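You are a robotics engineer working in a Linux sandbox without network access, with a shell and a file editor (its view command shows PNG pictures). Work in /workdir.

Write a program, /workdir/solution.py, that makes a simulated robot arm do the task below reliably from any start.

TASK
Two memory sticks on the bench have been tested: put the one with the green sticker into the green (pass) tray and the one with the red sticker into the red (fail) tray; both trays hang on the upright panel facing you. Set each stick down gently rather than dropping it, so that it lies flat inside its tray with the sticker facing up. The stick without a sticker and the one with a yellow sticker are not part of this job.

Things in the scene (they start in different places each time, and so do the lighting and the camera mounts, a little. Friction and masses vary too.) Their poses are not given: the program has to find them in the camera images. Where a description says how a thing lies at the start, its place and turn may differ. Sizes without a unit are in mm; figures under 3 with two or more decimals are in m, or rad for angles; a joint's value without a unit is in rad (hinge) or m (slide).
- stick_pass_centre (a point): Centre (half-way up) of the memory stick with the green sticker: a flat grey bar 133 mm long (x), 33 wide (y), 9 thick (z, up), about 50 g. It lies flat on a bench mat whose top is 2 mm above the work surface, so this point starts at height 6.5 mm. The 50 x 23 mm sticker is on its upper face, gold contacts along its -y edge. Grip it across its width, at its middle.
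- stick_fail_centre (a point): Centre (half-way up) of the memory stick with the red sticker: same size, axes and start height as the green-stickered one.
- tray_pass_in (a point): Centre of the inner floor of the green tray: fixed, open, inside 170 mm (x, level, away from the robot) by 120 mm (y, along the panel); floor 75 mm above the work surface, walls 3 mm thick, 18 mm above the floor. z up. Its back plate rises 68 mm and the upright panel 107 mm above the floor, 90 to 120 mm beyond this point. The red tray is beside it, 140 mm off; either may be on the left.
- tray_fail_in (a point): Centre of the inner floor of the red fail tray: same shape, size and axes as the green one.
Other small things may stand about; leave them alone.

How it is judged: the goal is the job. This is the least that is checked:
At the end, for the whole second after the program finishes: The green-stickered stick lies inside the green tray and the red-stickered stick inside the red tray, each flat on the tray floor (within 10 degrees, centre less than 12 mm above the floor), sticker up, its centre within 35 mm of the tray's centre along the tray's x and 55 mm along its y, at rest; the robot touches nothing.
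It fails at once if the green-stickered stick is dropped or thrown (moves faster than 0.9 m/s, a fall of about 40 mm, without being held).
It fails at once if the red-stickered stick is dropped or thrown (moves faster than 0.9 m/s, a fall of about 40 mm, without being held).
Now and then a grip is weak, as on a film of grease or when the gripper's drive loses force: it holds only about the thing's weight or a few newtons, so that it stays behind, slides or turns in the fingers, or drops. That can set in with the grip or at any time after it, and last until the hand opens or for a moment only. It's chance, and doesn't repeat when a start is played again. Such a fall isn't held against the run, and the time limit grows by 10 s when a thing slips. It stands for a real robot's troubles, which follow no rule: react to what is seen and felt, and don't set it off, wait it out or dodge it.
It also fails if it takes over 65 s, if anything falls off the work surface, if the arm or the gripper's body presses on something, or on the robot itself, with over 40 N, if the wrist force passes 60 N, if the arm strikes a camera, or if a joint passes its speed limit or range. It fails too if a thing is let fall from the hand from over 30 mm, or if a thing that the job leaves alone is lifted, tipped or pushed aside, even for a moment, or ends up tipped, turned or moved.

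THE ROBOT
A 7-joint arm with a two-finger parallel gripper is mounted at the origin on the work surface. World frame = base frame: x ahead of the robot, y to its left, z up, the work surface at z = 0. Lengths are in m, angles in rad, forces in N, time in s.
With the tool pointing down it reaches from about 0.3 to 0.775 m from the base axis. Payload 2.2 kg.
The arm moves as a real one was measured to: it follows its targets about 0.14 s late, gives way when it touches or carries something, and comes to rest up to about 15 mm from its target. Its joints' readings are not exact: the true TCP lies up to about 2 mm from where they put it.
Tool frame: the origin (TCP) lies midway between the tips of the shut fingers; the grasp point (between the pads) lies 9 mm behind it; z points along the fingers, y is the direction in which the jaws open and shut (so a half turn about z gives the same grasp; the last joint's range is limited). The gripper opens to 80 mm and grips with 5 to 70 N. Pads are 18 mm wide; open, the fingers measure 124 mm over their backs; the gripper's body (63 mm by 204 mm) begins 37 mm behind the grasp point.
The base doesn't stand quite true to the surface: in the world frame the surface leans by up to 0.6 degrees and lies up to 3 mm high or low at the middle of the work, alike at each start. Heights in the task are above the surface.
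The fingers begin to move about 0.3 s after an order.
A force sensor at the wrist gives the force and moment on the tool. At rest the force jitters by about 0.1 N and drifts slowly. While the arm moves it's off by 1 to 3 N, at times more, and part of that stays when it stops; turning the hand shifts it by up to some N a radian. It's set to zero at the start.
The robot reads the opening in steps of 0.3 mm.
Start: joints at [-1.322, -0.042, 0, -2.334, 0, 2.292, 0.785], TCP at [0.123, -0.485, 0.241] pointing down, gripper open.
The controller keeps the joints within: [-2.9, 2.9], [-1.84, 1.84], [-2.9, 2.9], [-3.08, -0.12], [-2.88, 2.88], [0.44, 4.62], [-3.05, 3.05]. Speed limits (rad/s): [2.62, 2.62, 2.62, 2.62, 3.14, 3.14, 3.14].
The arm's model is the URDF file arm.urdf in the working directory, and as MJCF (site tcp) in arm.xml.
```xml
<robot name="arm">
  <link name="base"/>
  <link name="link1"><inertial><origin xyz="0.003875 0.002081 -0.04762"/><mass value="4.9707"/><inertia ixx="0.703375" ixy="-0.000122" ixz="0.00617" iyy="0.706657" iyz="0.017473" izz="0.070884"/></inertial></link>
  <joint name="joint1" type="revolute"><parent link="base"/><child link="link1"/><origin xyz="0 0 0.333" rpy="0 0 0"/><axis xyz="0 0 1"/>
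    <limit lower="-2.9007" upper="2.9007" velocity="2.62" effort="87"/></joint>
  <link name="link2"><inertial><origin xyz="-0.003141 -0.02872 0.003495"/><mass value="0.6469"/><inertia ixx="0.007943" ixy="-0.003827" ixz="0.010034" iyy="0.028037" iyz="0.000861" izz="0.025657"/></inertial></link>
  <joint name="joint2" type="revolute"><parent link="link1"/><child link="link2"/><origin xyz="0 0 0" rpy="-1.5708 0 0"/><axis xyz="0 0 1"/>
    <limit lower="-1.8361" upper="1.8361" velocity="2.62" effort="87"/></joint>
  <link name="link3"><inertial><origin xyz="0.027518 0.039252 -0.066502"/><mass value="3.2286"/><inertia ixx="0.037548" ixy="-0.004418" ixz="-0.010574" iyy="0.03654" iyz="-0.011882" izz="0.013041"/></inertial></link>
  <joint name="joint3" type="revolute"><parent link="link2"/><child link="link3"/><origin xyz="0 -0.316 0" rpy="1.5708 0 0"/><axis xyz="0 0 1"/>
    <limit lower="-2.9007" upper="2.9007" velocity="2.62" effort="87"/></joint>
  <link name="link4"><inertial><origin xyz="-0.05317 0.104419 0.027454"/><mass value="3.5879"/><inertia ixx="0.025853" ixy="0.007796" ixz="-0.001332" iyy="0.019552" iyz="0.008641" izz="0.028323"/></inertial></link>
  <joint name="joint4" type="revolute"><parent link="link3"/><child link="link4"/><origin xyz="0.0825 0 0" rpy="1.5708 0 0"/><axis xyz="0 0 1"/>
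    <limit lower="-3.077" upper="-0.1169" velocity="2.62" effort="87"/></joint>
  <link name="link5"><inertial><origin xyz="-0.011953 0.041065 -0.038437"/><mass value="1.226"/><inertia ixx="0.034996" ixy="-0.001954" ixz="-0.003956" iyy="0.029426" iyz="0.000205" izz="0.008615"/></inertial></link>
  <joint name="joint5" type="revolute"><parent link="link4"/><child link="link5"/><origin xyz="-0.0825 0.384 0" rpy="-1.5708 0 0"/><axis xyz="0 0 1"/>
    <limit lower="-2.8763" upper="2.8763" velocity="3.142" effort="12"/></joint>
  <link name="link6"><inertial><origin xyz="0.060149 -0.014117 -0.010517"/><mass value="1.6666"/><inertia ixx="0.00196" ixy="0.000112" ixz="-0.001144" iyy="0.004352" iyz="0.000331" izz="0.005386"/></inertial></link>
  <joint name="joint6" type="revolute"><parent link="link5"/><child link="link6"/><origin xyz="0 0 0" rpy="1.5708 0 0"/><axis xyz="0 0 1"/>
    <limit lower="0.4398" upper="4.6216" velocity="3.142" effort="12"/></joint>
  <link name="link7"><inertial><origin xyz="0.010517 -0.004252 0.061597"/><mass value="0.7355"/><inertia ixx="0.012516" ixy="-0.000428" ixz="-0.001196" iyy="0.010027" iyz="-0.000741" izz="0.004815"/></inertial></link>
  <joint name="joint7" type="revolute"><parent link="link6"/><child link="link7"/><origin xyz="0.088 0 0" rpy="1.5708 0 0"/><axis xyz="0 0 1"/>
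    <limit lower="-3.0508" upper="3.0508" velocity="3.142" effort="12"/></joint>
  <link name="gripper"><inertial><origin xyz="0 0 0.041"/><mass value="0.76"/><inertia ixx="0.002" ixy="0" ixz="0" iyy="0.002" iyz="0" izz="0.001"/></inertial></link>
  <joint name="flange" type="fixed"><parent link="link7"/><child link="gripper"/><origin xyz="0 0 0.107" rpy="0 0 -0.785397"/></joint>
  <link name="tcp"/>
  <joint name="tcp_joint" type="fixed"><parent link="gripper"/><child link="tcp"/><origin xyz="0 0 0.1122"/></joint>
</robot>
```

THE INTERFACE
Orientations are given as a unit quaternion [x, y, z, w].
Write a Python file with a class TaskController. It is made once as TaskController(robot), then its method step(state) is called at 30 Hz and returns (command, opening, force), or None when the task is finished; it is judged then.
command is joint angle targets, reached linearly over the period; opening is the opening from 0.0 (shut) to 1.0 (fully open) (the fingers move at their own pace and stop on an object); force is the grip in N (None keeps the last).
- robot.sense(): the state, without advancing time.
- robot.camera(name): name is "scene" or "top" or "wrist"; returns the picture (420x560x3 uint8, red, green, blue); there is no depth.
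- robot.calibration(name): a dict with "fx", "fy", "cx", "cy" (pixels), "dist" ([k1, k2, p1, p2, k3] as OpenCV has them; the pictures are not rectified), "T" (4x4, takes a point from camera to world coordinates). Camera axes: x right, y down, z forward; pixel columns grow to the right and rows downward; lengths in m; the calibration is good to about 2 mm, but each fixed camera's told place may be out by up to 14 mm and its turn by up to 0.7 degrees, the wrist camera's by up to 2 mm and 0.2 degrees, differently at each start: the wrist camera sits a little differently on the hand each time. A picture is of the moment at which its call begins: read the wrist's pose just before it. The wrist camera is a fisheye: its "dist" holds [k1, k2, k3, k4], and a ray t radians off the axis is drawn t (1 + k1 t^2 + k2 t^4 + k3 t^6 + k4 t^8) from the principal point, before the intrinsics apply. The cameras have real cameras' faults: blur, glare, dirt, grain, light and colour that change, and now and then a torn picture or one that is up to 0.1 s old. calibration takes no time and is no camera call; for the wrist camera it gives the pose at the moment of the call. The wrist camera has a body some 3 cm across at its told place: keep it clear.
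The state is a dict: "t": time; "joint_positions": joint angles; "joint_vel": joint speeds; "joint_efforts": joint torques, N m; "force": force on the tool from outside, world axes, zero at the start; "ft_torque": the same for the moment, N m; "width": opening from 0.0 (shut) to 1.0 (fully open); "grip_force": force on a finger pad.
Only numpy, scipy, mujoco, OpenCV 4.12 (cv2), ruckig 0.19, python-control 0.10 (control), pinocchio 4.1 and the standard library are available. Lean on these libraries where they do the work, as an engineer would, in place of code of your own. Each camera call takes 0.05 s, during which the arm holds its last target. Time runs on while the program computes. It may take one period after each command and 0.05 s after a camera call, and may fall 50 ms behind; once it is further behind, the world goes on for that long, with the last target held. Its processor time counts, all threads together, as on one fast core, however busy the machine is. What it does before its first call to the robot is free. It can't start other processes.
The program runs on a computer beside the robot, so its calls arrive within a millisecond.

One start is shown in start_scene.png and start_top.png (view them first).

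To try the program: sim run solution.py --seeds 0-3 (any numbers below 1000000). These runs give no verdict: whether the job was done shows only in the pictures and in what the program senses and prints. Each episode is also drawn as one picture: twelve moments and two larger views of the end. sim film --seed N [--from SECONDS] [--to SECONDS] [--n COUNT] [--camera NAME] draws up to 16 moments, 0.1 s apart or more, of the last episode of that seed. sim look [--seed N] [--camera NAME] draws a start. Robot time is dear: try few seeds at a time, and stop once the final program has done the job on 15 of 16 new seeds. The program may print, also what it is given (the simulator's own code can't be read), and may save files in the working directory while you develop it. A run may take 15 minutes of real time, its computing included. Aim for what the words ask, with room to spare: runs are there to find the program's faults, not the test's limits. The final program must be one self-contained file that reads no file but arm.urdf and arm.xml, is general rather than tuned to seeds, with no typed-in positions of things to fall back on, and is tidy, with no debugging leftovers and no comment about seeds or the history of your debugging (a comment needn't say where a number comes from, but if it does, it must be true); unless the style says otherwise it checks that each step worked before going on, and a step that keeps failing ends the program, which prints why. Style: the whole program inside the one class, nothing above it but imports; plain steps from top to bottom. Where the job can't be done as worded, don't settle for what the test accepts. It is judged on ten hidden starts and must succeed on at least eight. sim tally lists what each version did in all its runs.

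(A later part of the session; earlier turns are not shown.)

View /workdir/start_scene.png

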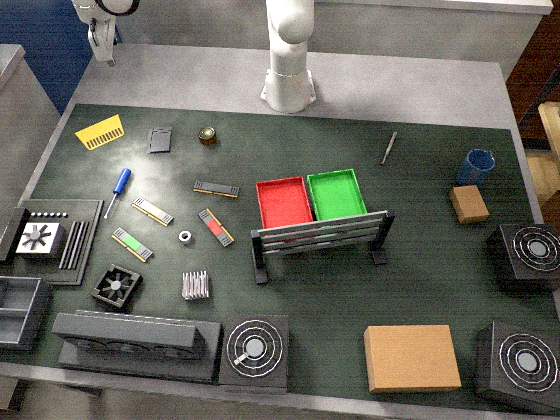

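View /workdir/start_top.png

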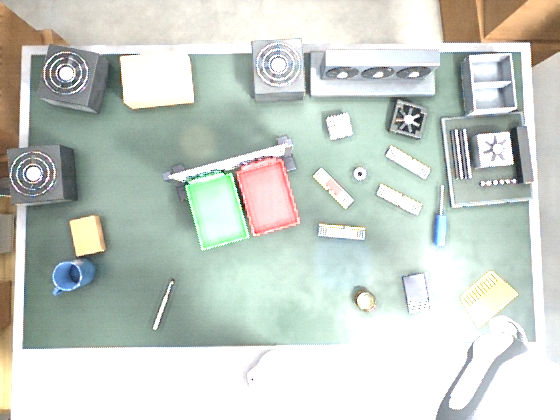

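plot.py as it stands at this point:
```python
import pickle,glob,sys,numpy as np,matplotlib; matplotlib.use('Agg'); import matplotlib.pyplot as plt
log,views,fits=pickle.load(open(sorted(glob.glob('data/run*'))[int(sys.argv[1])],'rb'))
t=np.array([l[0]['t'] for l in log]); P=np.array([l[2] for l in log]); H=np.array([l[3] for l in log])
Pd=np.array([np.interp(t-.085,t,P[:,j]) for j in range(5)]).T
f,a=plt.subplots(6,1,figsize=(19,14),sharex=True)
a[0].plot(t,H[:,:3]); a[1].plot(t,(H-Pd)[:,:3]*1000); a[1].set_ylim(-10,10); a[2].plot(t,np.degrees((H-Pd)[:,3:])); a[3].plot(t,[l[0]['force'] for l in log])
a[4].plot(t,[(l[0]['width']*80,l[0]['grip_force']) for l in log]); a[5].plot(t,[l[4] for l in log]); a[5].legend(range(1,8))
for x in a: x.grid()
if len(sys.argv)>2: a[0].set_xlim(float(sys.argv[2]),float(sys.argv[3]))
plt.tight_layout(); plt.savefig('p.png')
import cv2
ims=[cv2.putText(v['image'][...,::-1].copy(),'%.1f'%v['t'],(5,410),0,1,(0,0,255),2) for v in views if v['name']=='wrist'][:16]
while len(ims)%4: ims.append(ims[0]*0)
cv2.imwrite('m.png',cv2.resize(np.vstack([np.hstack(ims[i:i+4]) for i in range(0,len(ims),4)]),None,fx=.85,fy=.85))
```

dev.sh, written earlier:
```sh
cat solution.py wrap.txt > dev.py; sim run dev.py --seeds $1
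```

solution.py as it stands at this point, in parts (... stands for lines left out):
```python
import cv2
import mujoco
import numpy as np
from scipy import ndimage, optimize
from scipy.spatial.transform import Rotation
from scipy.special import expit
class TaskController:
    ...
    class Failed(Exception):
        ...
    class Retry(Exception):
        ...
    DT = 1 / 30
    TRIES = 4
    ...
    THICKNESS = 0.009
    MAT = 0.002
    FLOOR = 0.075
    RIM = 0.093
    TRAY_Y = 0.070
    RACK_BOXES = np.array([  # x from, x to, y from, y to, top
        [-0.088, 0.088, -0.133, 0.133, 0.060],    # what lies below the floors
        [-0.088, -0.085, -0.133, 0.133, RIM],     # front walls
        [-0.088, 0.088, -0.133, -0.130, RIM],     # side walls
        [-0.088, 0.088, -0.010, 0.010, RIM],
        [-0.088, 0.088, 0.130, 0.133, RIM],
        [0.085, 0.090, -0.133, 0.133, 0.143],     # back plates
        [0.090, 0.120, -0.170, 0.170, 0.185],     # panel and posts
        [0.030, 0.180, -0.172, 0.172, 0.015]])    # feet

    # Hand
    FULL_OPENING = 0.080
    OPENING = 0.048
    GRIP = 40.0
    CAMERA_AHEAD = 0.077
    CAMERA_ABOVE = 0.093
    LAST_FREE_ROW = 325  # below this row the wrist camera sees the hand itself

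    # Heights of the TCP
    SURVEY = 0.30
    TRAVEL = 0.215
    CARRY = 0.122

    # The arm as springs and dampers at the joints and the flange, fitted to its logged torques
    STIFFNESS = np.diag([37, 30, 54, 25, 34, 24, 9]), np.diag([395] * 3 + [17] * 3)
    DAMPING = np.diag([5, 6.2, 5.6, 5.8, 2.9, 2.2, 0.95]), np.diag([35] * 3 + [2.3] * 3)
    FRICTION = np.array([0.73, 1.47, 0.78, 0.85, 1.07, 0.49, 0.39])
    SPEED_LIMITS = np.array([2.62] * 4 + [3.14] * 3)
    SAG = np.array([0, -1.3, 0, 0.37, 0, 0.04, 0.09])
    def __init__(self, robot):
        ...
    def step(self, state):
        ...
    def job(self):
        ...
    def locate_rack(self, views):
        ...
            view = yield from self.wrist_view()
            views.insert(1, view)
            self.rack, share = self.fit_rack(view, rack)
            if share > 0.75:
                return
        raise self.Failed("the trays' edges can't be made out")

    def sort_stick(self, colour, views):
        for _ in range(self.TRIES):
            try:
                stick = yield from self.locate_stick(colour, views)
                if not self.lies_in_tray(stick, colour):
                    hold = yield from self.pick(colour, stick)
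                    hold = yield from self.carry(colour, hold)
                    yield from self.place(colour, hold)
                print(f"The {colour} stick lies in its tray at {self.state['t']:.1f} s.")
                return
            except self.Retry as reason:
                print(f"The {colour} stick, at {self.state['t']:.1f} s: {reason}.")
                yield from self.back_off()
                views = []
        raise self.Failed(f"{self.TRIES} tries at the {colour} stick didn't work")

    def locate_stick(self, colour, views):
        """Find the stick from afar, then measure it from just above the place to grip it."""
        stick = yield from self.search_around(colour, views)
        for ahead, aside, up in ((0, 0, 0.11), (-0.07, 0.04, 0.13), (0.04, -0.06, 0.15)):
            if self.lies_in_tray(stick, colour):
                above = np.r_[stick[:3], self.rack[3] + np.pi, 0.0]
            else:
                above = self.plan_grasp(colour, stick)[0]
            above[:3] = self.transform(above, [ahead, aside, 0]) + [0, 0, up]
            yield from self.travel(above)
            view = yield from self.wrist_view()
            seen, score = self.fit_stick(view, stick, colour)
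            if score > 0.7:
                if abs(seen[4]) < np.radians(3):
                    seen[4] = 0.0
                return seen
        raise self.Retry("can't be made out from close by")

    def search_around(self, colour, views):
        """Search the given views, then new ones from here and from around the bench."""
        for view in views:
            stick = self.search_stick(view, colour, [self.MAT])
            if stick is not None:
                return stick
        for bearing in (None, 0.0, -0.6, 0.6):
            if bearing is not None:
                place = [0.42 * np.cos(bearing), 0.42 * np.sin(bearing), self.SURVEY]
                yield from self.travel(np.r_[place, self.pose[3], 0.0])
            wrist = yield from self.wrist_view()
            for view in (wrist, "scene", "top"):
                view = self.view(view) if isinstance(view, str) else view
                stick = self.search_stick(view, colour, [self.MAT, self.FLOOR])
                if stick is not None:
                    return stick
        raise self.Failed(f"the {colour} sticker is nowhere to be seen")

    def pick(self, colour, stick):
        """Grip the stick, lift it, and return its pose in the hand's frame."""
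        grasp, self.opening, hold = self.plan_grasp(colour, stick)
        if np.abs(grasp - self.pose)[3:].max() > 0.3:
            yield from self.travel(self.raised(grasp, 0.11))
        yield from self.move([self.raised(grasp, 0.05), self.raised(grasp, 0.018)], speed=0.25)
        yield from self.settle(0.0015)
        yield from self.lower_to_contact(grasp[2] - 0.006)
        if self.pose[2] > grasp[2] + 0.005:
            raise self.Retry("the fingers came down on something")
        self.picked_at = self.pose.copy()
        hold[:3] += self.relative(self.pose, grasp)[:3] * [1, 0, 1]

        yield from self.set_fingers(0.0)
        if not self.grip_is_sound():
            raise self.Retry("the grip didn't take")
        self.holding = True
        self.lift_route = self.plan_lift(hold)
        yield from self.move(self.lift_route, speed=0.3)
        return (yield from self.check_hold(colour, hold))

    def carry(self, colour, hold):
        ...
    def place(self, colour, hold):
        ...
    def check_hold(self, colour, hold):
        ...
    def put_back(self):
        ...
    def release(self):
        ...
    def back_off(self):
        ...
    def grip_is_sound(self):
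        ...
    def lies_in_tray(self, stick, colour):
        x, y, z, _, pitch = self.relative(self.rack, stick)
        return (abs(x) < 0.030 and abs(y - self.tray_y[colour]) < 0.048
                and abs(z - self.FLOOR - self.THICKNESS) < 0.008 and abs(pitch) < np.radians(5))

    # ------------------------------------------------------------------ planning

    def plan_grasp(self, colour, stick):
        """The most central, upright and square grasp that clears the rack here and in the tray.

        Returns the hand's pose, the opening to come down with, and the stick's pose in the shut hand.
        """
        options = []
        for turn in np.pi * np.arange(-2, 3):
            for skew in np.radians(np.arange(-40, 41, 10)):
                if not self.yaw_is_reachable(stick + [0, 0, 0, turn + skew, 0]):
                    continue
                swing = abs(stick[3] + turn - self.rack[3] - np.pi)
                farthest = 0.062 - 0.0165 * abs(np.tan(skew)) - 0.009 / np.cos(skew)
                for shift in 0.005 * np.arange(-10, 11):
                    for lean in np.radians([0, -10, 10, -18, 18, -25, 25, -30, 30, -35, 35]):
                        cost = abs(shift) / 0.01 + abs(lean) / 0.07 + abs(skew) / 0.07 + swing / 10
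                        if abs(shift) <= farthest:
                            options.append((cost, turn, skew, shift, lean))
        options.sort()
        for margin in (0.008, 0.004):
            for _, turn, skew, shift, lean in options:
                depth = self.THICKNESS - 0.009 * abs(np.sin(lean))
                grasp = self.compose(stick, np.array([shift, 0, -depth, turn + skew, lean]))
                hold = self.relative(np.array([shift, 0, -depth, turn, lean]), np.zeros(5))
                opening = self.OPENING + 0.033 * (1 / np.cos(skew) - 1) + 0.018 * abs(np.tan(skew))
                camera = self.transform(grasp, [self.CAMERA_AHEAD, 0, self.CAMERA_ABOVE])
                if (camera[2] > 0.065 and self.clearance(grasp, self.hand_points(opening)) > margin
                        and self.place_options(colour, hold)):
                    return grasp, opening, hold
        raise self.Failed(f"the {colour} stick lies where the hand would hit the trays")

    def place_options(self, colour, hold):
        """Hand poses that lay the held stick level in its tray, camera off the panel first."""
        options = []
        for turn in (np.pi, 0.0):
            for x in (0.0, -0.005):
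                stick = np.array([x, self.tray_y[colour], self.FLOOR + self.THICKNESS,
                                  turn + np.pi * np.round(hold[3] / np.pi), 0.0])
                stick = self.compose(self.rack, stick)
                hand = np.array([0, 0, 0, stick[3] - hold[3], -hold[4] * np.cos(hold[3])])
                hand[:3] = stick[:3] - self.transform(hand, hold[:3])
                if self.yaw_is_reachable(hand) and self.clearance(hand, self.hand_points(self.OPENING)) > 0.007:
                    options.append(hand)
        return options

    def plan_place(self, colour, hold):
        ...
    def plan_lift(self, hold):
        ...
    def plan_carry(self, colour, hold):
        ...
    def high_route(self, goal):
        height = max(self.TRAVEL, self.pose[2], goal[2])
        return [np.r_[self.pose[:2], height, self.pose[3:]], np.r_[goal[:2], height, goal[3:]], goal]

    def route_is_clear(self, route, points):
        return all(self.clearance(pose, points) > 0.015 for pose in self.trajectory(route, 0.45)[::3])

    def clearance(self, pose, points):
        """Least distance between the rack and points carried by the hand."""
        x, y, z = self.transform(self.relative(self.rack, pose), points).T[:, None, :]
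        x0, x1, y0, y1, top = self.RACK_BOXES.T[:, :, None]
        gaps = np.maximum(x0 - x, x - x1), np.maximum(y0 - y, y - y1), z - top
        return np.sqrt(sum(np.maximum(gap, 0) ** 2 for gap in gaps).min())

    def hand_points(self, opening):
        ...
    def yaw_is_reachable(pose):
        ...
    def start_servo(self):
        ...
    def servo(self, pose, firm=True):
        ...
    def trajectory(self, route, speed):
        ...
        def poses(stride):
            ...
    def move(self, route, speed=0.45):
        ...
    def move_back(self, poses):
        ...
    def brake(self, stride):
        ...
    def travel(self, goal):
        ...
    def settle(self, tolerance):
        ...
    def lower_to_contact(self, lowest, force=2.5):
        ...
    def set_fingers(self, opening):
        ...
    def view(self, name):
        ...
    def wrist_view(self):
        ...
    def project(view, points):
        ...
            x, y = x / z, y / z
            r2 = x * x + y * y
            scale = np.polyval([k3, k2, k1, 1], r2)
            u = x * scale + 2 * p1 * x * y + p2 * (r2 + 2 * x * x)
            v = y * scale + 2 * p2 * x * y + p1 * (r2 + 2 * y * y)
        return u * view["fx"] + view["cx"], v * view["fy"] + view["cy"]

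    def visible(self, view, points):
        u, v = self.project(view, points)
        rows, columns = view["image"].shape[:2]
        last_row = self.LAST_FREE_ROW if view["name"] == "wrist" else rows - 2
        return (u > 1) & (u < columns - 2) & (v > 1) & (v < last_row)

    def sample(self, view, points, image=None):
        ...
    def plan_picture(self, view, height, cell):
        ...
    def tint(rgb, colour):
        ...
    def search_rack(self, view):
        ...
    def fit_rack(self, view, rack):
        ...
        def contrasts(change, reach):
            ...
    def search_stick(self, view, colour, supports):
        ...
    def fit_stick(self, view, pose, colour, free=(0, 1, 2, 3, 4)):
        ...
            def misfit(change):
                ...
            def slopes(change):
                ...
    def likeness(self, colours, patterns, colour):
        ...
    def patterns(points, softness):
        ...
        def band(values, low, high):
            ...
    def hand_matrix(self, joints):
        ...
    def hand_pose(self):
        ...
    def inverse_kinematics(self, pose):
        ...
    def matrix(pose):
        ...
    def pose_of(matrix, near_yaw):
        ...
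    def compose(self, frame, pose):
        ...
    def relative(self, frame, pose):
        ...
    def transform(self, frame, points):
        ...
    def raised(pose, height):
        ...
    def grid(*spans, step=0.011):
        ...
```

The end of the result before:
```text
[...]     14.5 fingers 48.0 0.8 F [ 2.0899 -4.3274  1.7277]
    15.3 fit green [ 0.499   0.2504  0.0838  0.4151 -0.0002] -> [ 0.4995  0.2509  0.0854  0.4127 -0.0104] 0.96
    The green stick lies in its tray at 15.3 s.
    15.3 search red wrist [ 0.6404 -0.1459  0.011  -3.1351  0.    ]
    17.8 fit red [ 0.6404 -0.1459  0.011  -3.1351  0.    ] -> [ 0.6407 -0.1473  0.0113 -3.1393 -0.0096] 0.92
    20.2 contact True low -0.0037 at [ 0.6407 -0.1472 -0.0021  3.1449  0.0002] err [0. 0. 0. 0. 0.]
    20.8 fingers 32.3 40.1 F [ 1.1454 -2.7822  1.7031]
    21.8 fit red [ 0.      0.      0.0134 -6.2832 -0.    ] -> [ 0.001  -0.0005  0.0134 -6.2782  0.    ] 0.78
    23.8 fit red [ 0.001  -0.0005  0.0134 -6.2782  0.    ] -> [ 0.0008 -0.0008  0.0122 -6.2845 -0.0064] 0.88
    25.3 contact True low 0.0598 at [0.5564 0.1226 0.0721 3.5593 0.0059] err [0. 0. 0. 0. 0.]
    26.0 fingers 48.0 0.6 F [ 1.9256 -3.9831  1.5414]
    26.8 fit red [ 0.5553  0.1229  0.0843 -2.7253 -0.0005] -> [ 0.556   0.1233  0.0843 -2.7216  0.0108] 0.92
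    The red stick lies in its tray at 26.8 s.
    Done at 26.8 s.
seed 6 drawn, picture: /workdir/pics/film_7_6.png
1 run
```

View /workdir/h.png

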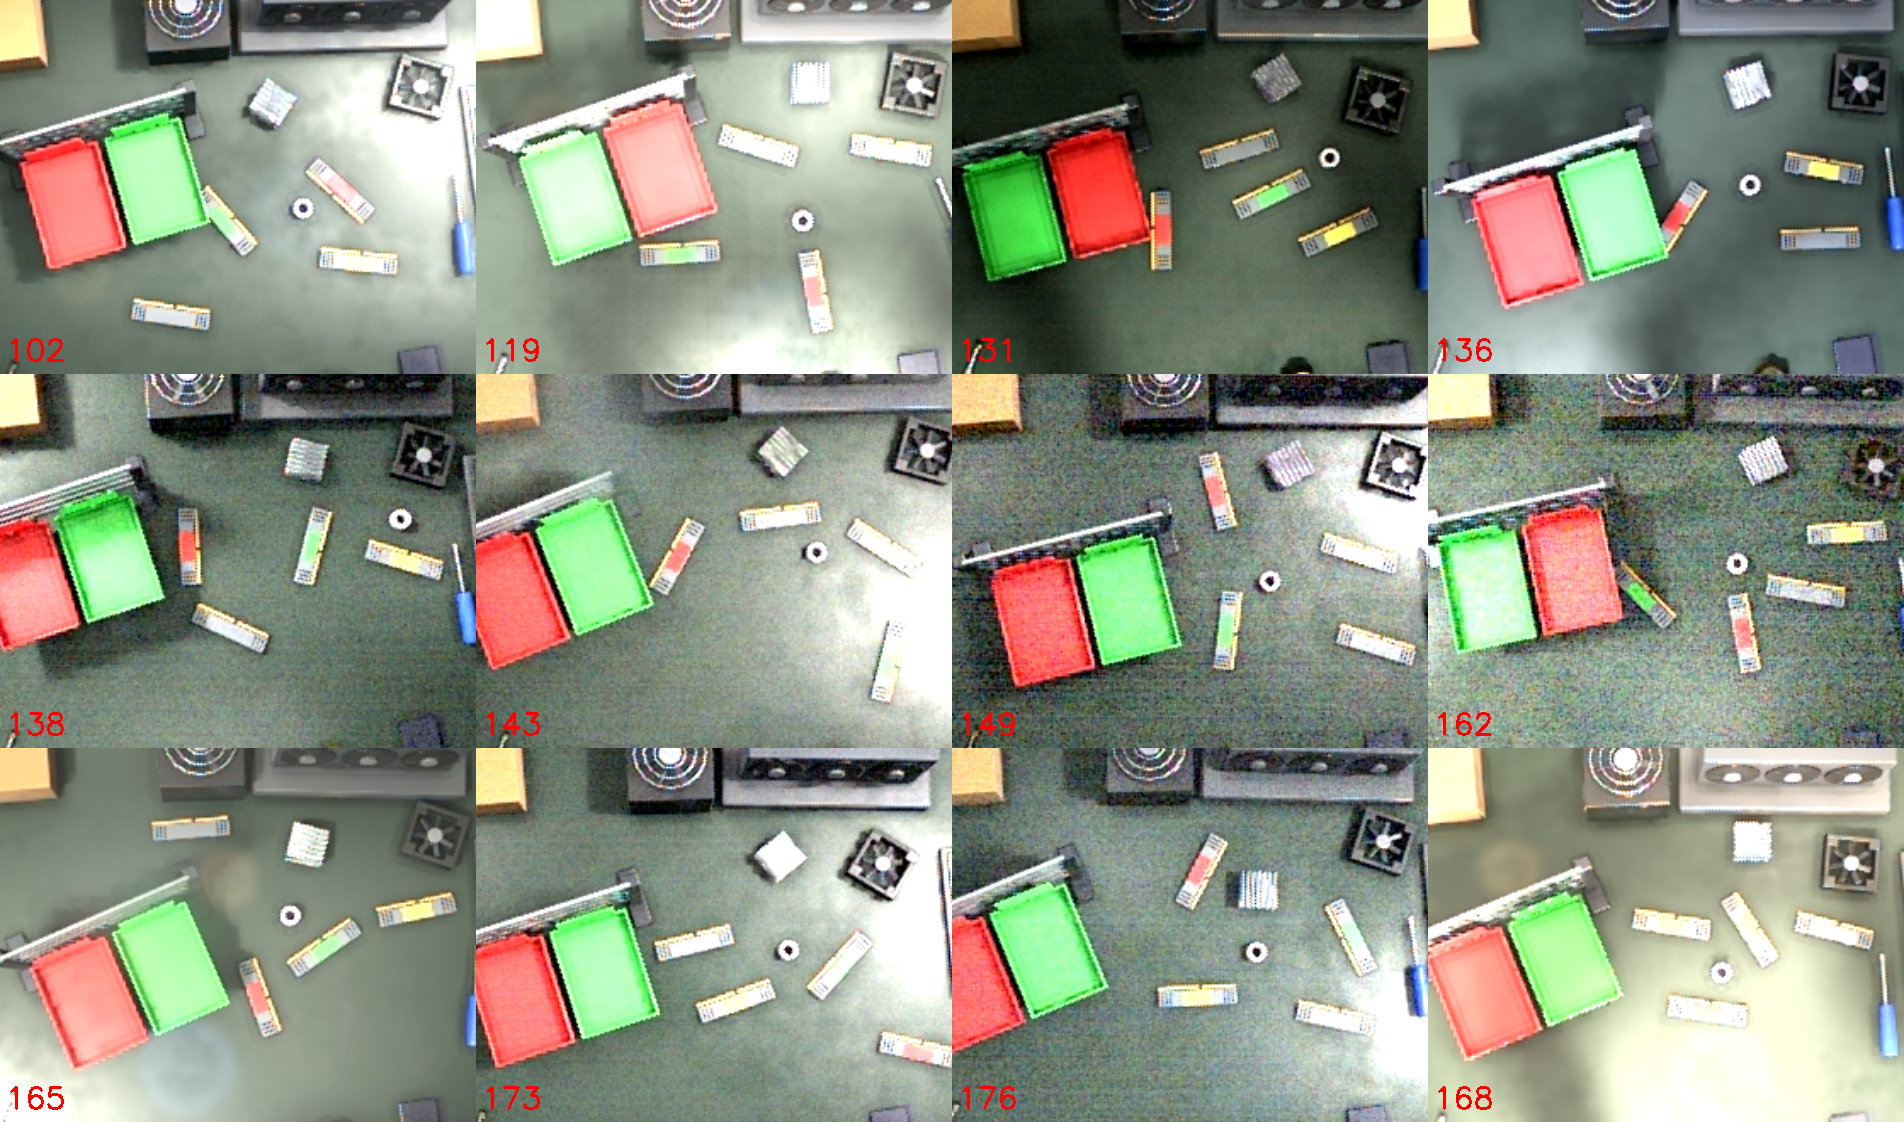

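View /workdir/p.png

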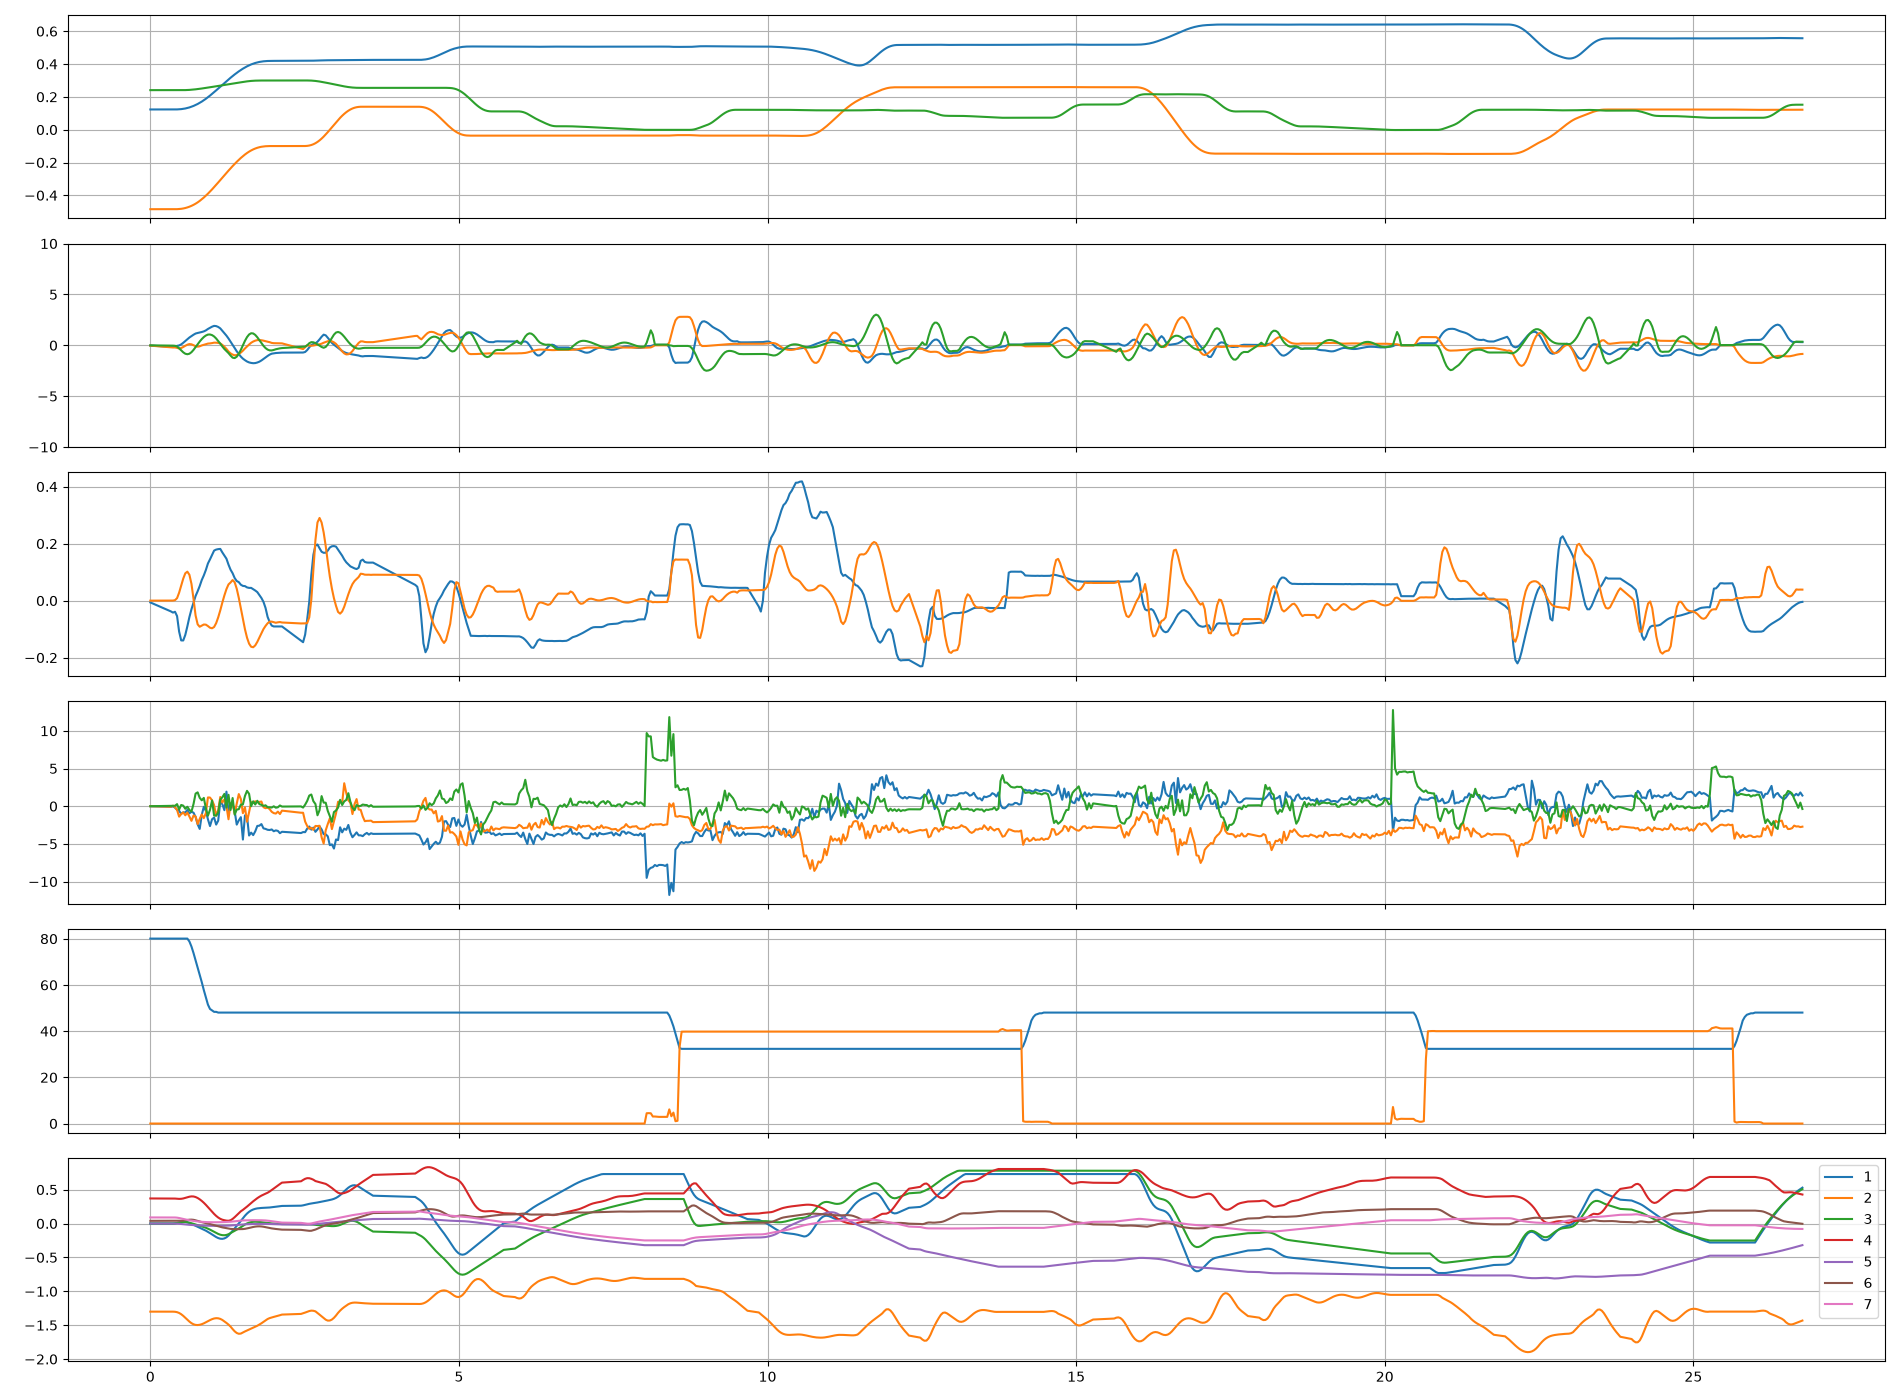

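```bash
cd /workdir; cp solution.py v2.py; cat > ed.py <<'E'
s=open('solution.py').read()
def rep(a,b):
    global s
    assert a in s,a
    s=s.replace(a,b)
def block(a,b,new):
    global s
    i=s.index(a); j=s.index(b,i); s=s[:i]+new+s[j:]
def save(): open('solution.py','w').write(s)
E
cat > e1.py <<'E'
exec(open('ed.py').read())
block('    def sort_stick','    def search_around','''    def sort_stick(self, colour, views):
        for _ in range(self.TRIES):
            try:
                stick = yield from self.search_around(colour, views)
                stick = yield from self.measure_stick(colour, stick)
                if not self.lies_in_tray(stick, colour):
                    if self.is_hemmed_in(colour, stick):
                        stick = yield from self.slide_clear(colour, stick)
                    hold = yield from self.pick(colour, stick)
                    hold = yield from self.carry(colour, hold)
                    yield from self.place(colour, hold)
                print(f"The {colour} stick lies in its tray at {self.state['t']:.1f} s.")
                return
            except self.Retry as reason:
                print(f"The {colour} stick, at {self.state['t']:.1f} s: {reason}.")
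                yield from self.back_off()
                views = []
        raise self.Failed(f"{self.TRIES} tries at the {colour} stick didn't work")

    def measure_stick(self, colour, stick):
        """Measure the stick from close by, from another side if glare or the trays hide it."""
        above = self.plan_grasp(colour, stick)
        if above is None or self.lies_in_tray(stick, colour):
            away = stick[:2] - self.rack[:2]
            above = np.r_[stick[:2], self.TRAVEL - 0.11, np.arctan2(away[1], away[0]) % (2 * np.pi), 0]
            if not self.yaw_is_reachable(above) or stick[2] > self.FLOOR / 2:
                above[3] = self.rack[3] + np.pi
        for ahead, aside, up in ((0, 0, 0.11), (-0.07, 0.04, 0.14), (0.04, -0.06, 0.16)):
            yield from self.travel(np.r_[self.transform(above, [ahead, aside, 0]) + [0, 0, up], above[3:]])
            view = yield from self.wrist_view()
            seen, score = self.fit_stick(view, stick, colour)
            if score > 0.7:
                if abs(seen[4]) < np.radians(3):
                    seen[4] = 0.0
                return seen, view
        raise self.Retry("can't be made out from close by")

    def slide_clear(self, colour, stick, view):
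        """Draw the stick away from the trays under the shut fingertips, and measure it again."""
        press = self.plan_press(stick)
        slide = self.plan_slide(colour, stick, press, view)
        self.opening = 0.0
        yield from self.travel(self.raised(press, 0.11))
        yield from self.move([self.raised(press, 0.012)], speed=0.25)
        yield from self.settle(0.002)
        if not (yield from self.lower_to_contact(press[2] - 0.006)):
            raise self.Retry("wasn't felt under the fingertips")
        start = self.raised(self.pose, -0.002)
        yield from self.move([start, start + slide], speed=0.08)
        yield from self.move([self.raised(self.pose, 0.04)], speed=0.25)
        self.opening = self.OPENING
        stick = self.search_stick((yield from self.wrist_view()), colour, [self.MAT])
        if stick is None:
            raise self.Retry("not seen after sliding it clear")
        return (yield from self.measure_stick(colour, stick))[0]

''')
rep('''                stick = yield from self.measure_stick(colour, stick)
''','''                stick, view = yield from self.measure_stick(colour, stick)
''')
rep("self.slide_clear(colour, stick)","self.slide_clear(colour, stick, view)")
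rep("if self.is_hemmed_in(colour, stick):","if self.plan_grasp(colour, stick) is None:")
block('    def plan_grasp','    def place_options','''    def plan_grasp(self, colour, stick, farthest=0.025):
        """The grasp nearest the middle that clears the rack here and in the tray, or None."""
        turns = sorted(np.pi * np.arange(-3, 4), key=lambda turn: abs(stick[3] + turn - self.rack[3] - np.pi))
        turns = [turn for turn in turns if self.yaw_is_reachable(stick + [0, 0, 0, turn, 0])]
        for shift in sorted(np.arange(-farthest, farthest + 0.001, 0.005), key=abs):
            for turn in turns:
                grasp = self.compose(stick, np.array([shift, 0, -self.THICKNESS, turn, 0]))
                if (self.clearance(grasp, self.hand_points(self.OPENING)) > 0.007
                        and self.place_options(colour, self.relative(grasp, stick))):
                    return grasp
        return None

    def plan_press(self, stick):
        """The most central and upright pose with the shut fingertips on the stick's upper face."""
        options = [(abs(shift) / 0.01 + abs(lean) / 0.1 + abs(yaw - self.pose[3]) / 3, shift, yaw, lean)
                   for shift in 0.01 * np.arange(-5, 6)
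                   for yaw in self.rack[3] + np.radians(np.arange(-180, 271, 15))
                   for lean in np.radians([0, -15, 15, -25, 25, -35])]
        for _, shift, yaw, lean in sorted(options):
            press = np.r_[self.transform(stick, [shift, 0, 0.009 * abs(np.sin(lean))]), yaw, lean]
            if self.yaw_is_reachable(press) and self.clearance(press, self.hand_points(0.0)) > 0.008:
                return press
        raise self.Failed("a stick lies where the hand would hit the trays")

    def plan_slide(self, colour, stick, press, view):
        """The shortest slide over bare mat to a place where the stick can be gripped at its middle."""
        picture, points = self.plan_picture(view, stick[2], 0.003)
        light = np.log(picture.mean(axis=2) + 15)
        detail = cv2.GaussianBlur(light, None, 0.7) - cv2.GaussianBlur(light, None, 3)
        things = points[(abs(detail) > 0.12) & self.visible(view, points, self.FINGERTIP_ROW)]

        def within(frame, half_length, half_width):
            local = (things - frame[:3]) @ self.matrix(frame)[:3, :3]
            return (abs(local[:, 0]) < half_length) & (abs(local[:, 1]) < half_width)

        things = things[~within(stick, 0.082, 0.032) & ~within(self.rack, 0.095, 0.140)]
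        for length in np.arange(0.02, 0.13, 0.01):
            for heading in np.radians(np.arange(0, 360, 15)):
                slide = length * np.array([np.cos(heading), np.sin(heading), 0, 0, 0])
                steps = np.linspace(0, 1, 6)[1:, None] * slide
                if (self.plan_grasp(colour, stick + 0.8 * slide, farthest=0) is not None
                        and np.any([within(stick + step, 0.080, 0.030) for step in steps], axis=0).sum() < 4
                        and np.any(within(stick + slide, 0.020, 0.050)).sum() < 4
                        and all(self.clearance(press + step, self.hand_points(0.0)) > 0.006
                                and self.clearance(stick + step, self.stick_points, self.RACK_BOXES[-1:]) > 0.005
                                for step in steps)):
                    return slide
        raise self.Failed(f"there is no room to slide the {colour} stick clear of the trays")

''')
rep("np.any(within(stick + slide, 0.020, 0.050)).sum()","within(stick + slide, 0.020, 0.050).sum()")
rep("def clearance(self, pose, points):","def clearance(self, pose, points, boxes=RACK_BOXES):")
rep("top = self.RACK_BOXES.T","top = boxes.T")
rep("def visible(self, view, points):","def visible(self, view, points, hand_row=BODY_ROW):")
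rep("self.LAST_FREE_ROW if","hand_row if")
rep("    LAST_FREE_ROW = 325  # below this row the wrist camera sees the hand itself\n","    FINGERTIP_ROW = 262  # the wrist camera sees the fingers below this row\n    BODY_ROW = 325       # and the gripper's body below this one\n")
rep('''        grasp, self.opening, hold = self.plan_grasp(colour, stick)
''','''        grasp = self.plan_grasp(colour, stick)
        if grasp is None:
            raise self.Retry("it is still too near the trays to grip")
''')
rep('''        hold[:3] += self.relative(self.pose, grasp)[:3] * [1, 0, 1]
''','''        hold = self.relative(self.pose, stick) * [1, 0, 1, 1, 1]
''')
save()
E
python3 e1.py; cat >> wrap.txt <<'E'
    def plan_press(s,*a):
        r=super().plan_press(*a); print('press',r,'stick',a[0]); return r
    def plan_slide(s,*a):
        r=super().plan_slide(*a); print('slide',r); return r
E
sh dev.sh 138; python3 plot.py -1
```

```text
seed 138: ran (60.12 s, 0.85 s of it while the program computed)
  peaks (forces smoothed over 0.04 s; joint_speed as a share of its limit): {'wrist_N': 7.93, 'joint_speed': 0.7}
  printed:
    3.7 rack [0.533  0.201  0.     0.2793 0.    ] (array([0.5291, 0.2017, 0.    , 0.2934, 0.    ]), np.float64(1.0)) {'green': -0.07, 'red': 0.07}
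    3.7 search green wrist [ 0.5691 -0.2029  0.011  -0.2863  0.    ]
    7.6 fit green [ 0.5691 -0.2029  0.011  -0.2863  0.    ] -> [ 0.568  -0.2055  0.011  -0.2814  0.    ] 0.21
    8.5 fit green [ 0.5691 -0.2029  0.011  -0.2863  0.    ] -> [ 0.5687 -0.2067  0.0104 -0.2419  0.0135] 0.39
    9.7 fit green [ 0.5691 -0.2029  0.011  -0.2863  0.    ] -> [ 0.5655 -0.2087  0.0128 -0.2944  0.0243] 0.94
    12.7 contact False low -0.0022 at [ 0.5656 -0.2087 -0.0017  2.8466  0.0007] err [0. 0. 0. 0. 0.]
    13.3 fingers 32.3 40.0 F [-1.1348 -2.4262  0.2884]
    The green stick, at 13.8 s: it slipped out of the fingers.
    14.8 fingers 48.0 0.0 F [-1.0896 -2.2147 -0.2914]
    15.9 search green wrist [ 0.5676 -0.2121  0.011  -0.2947  0.    ]
    17.0 fit green [ 0.5676 -0.2121  0.011  -0.2947  0.    ] -> [ 0.5672 -0.2119  0.0115 -0.2968  0.0202] 0.96
    19.4 contact True low -0.0035 at [ 0.5672 -0.2119 -0.002   2.8464 -0.0001] err [0. 0. 0. 0. 0.]
    20.0 fingers 32.3 39.9 F [-0.4853 -0.9592  1.6276]
    21.0 fit green [-0.0001  0.      0.0135 -3.1432 -0.0001] -> [ 0.0035  0.0019  0.0136 -3.1469  0.0047] 0.76
    23.1 fit green [ 0.0035  0.0019  0.0136 -3.1469  0.0047] -> [-0.0022  0.0053  0.0139 -3.1097 -0.002 ] 0.12
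    23.4 fit green [ 0.0035  0.0019  0.0136 -3.1469  0.0047] -> [-0.0046  0.0048  0.0138 -3.1022 -0.0057] 0.18
    27.9 contact False low -0.0020 at [ 0.5671 -0.212  -0.0017  2.8462 -0.    ] err [0. 0. 0. 0. 0.]
    28.6 fingers 48.0 0.0 F [-0.9696 -2.4594  0.1641]
    The green stick, at 28.6 s: it moved in the fingers and was put back.
    29.1 fingers 48.0 0.0 F [-0.973  -2.3     0.1817]
    30.2 search green wrist [ 0.5668 -0.2146  0.011  -0.2945  0.    ]
    31.4 fit green [ 0.5668 -0.2146  0.011  -0.2945  0.    ] -> [ 0.5662 -0.2143  0.012  -0.2978  0.0266] 0.96
    33.8 contact True low -0.0030 at [ 0.5663 -0.2142 -0.0019  2.8451  0.0002] err [0. 0. 0. 0. 0.]
    34.4 fingers 32.3 40.0 F [-0.988  -2.4166  0.1179]
    35.4 fit green [ 0.      0.      0.014  -3.143   0.0002] -> [ 0.0051  0.0015  0.0142 -3.139   0.0028] 0.74
    37.5 fit green [ 0.0051  0.0015  0.0142 -3.139   0.0028] -> [-0.0028  0.005   0.0142 -3.1067  0.0032] 0.13
    37.8 fit green [ 0.0051  0.0015  0.0142 -3.139   0.0028] -> [-0.0049  0.0048  0.0142 -3.1082  0.0028] 0.18
    42.3 contact False low -0.0019 at [ 0.5663 -0.2142 -0.0017  2.8446  0.0004] err [0. 0. 0. 0. 0.]
    43.0 fingers 48.0 0.0 F [-0.9657 -2.433   0.4621]
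    The green stick, at 43.0 s: it moved in the fingers and was put back.
    43.5 fingers 48.0 0.0 F [-0.8744 -2.2762  0.3418]
    44.6 search green wrist [ 0.5659 -0.2169  0.011  -0.2961  0.    ]
    45.8 fit green [ 0.5659 -0.2169  0.011  -0.2961  0.    ] -> [ 0.5653 -0.2166  0.0119 -0.2975  0.0171] 0.96
    48.2 contact True low -0.0031 at [ 0.5654 -0.2164 -0.002   2.8453  0.0001] err [0. 0. 0. 0. 0.]
    48.8 fingers 32.3 40.0 F [-0.9502 -2.3488  0.3515]
    49.8 fit green [-0.      0.      0.0138 -3.1428  0.0001] -> [ 0.0036  0.0017  0.0138 -3.145   0.0001] 0.77
    51.9 fit green [ 0.0036  0.0017  0.0138 -3.145   0.0001] -> [-0.0047  0.0058  0.0152 -3.1278 -0.0221] 0.02
    52.2 fit green [ 0.0036  0.0017  0.0138 -3.145   0.0001] -> [-0.0035  0.0051  0.0142 -3.1054  0.0004] 0.12
    56.8 contact False low -0.0020 at [ 0.5654 -0.2165 -0.0017  2.8447  0.0003] err [0. 0. 0. 0. 0.]
    57.4 fingers 48.0 0.0 F [-1.0822 -2.4816  0.0881]
    The green stick, at 57.4 s: it moved in the fingers and was put back.
    57.9 fingers 48.0 0.0 F [-1.2234 -2.3238  0.1703]
    Stopped at 58.8 s: 4 tries at the green stick didn't work
seed 138 drawn, picture: /workdir/pics/film_8_138.png
1 run
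```

View /workdir/m.png

View /workdir/p.png

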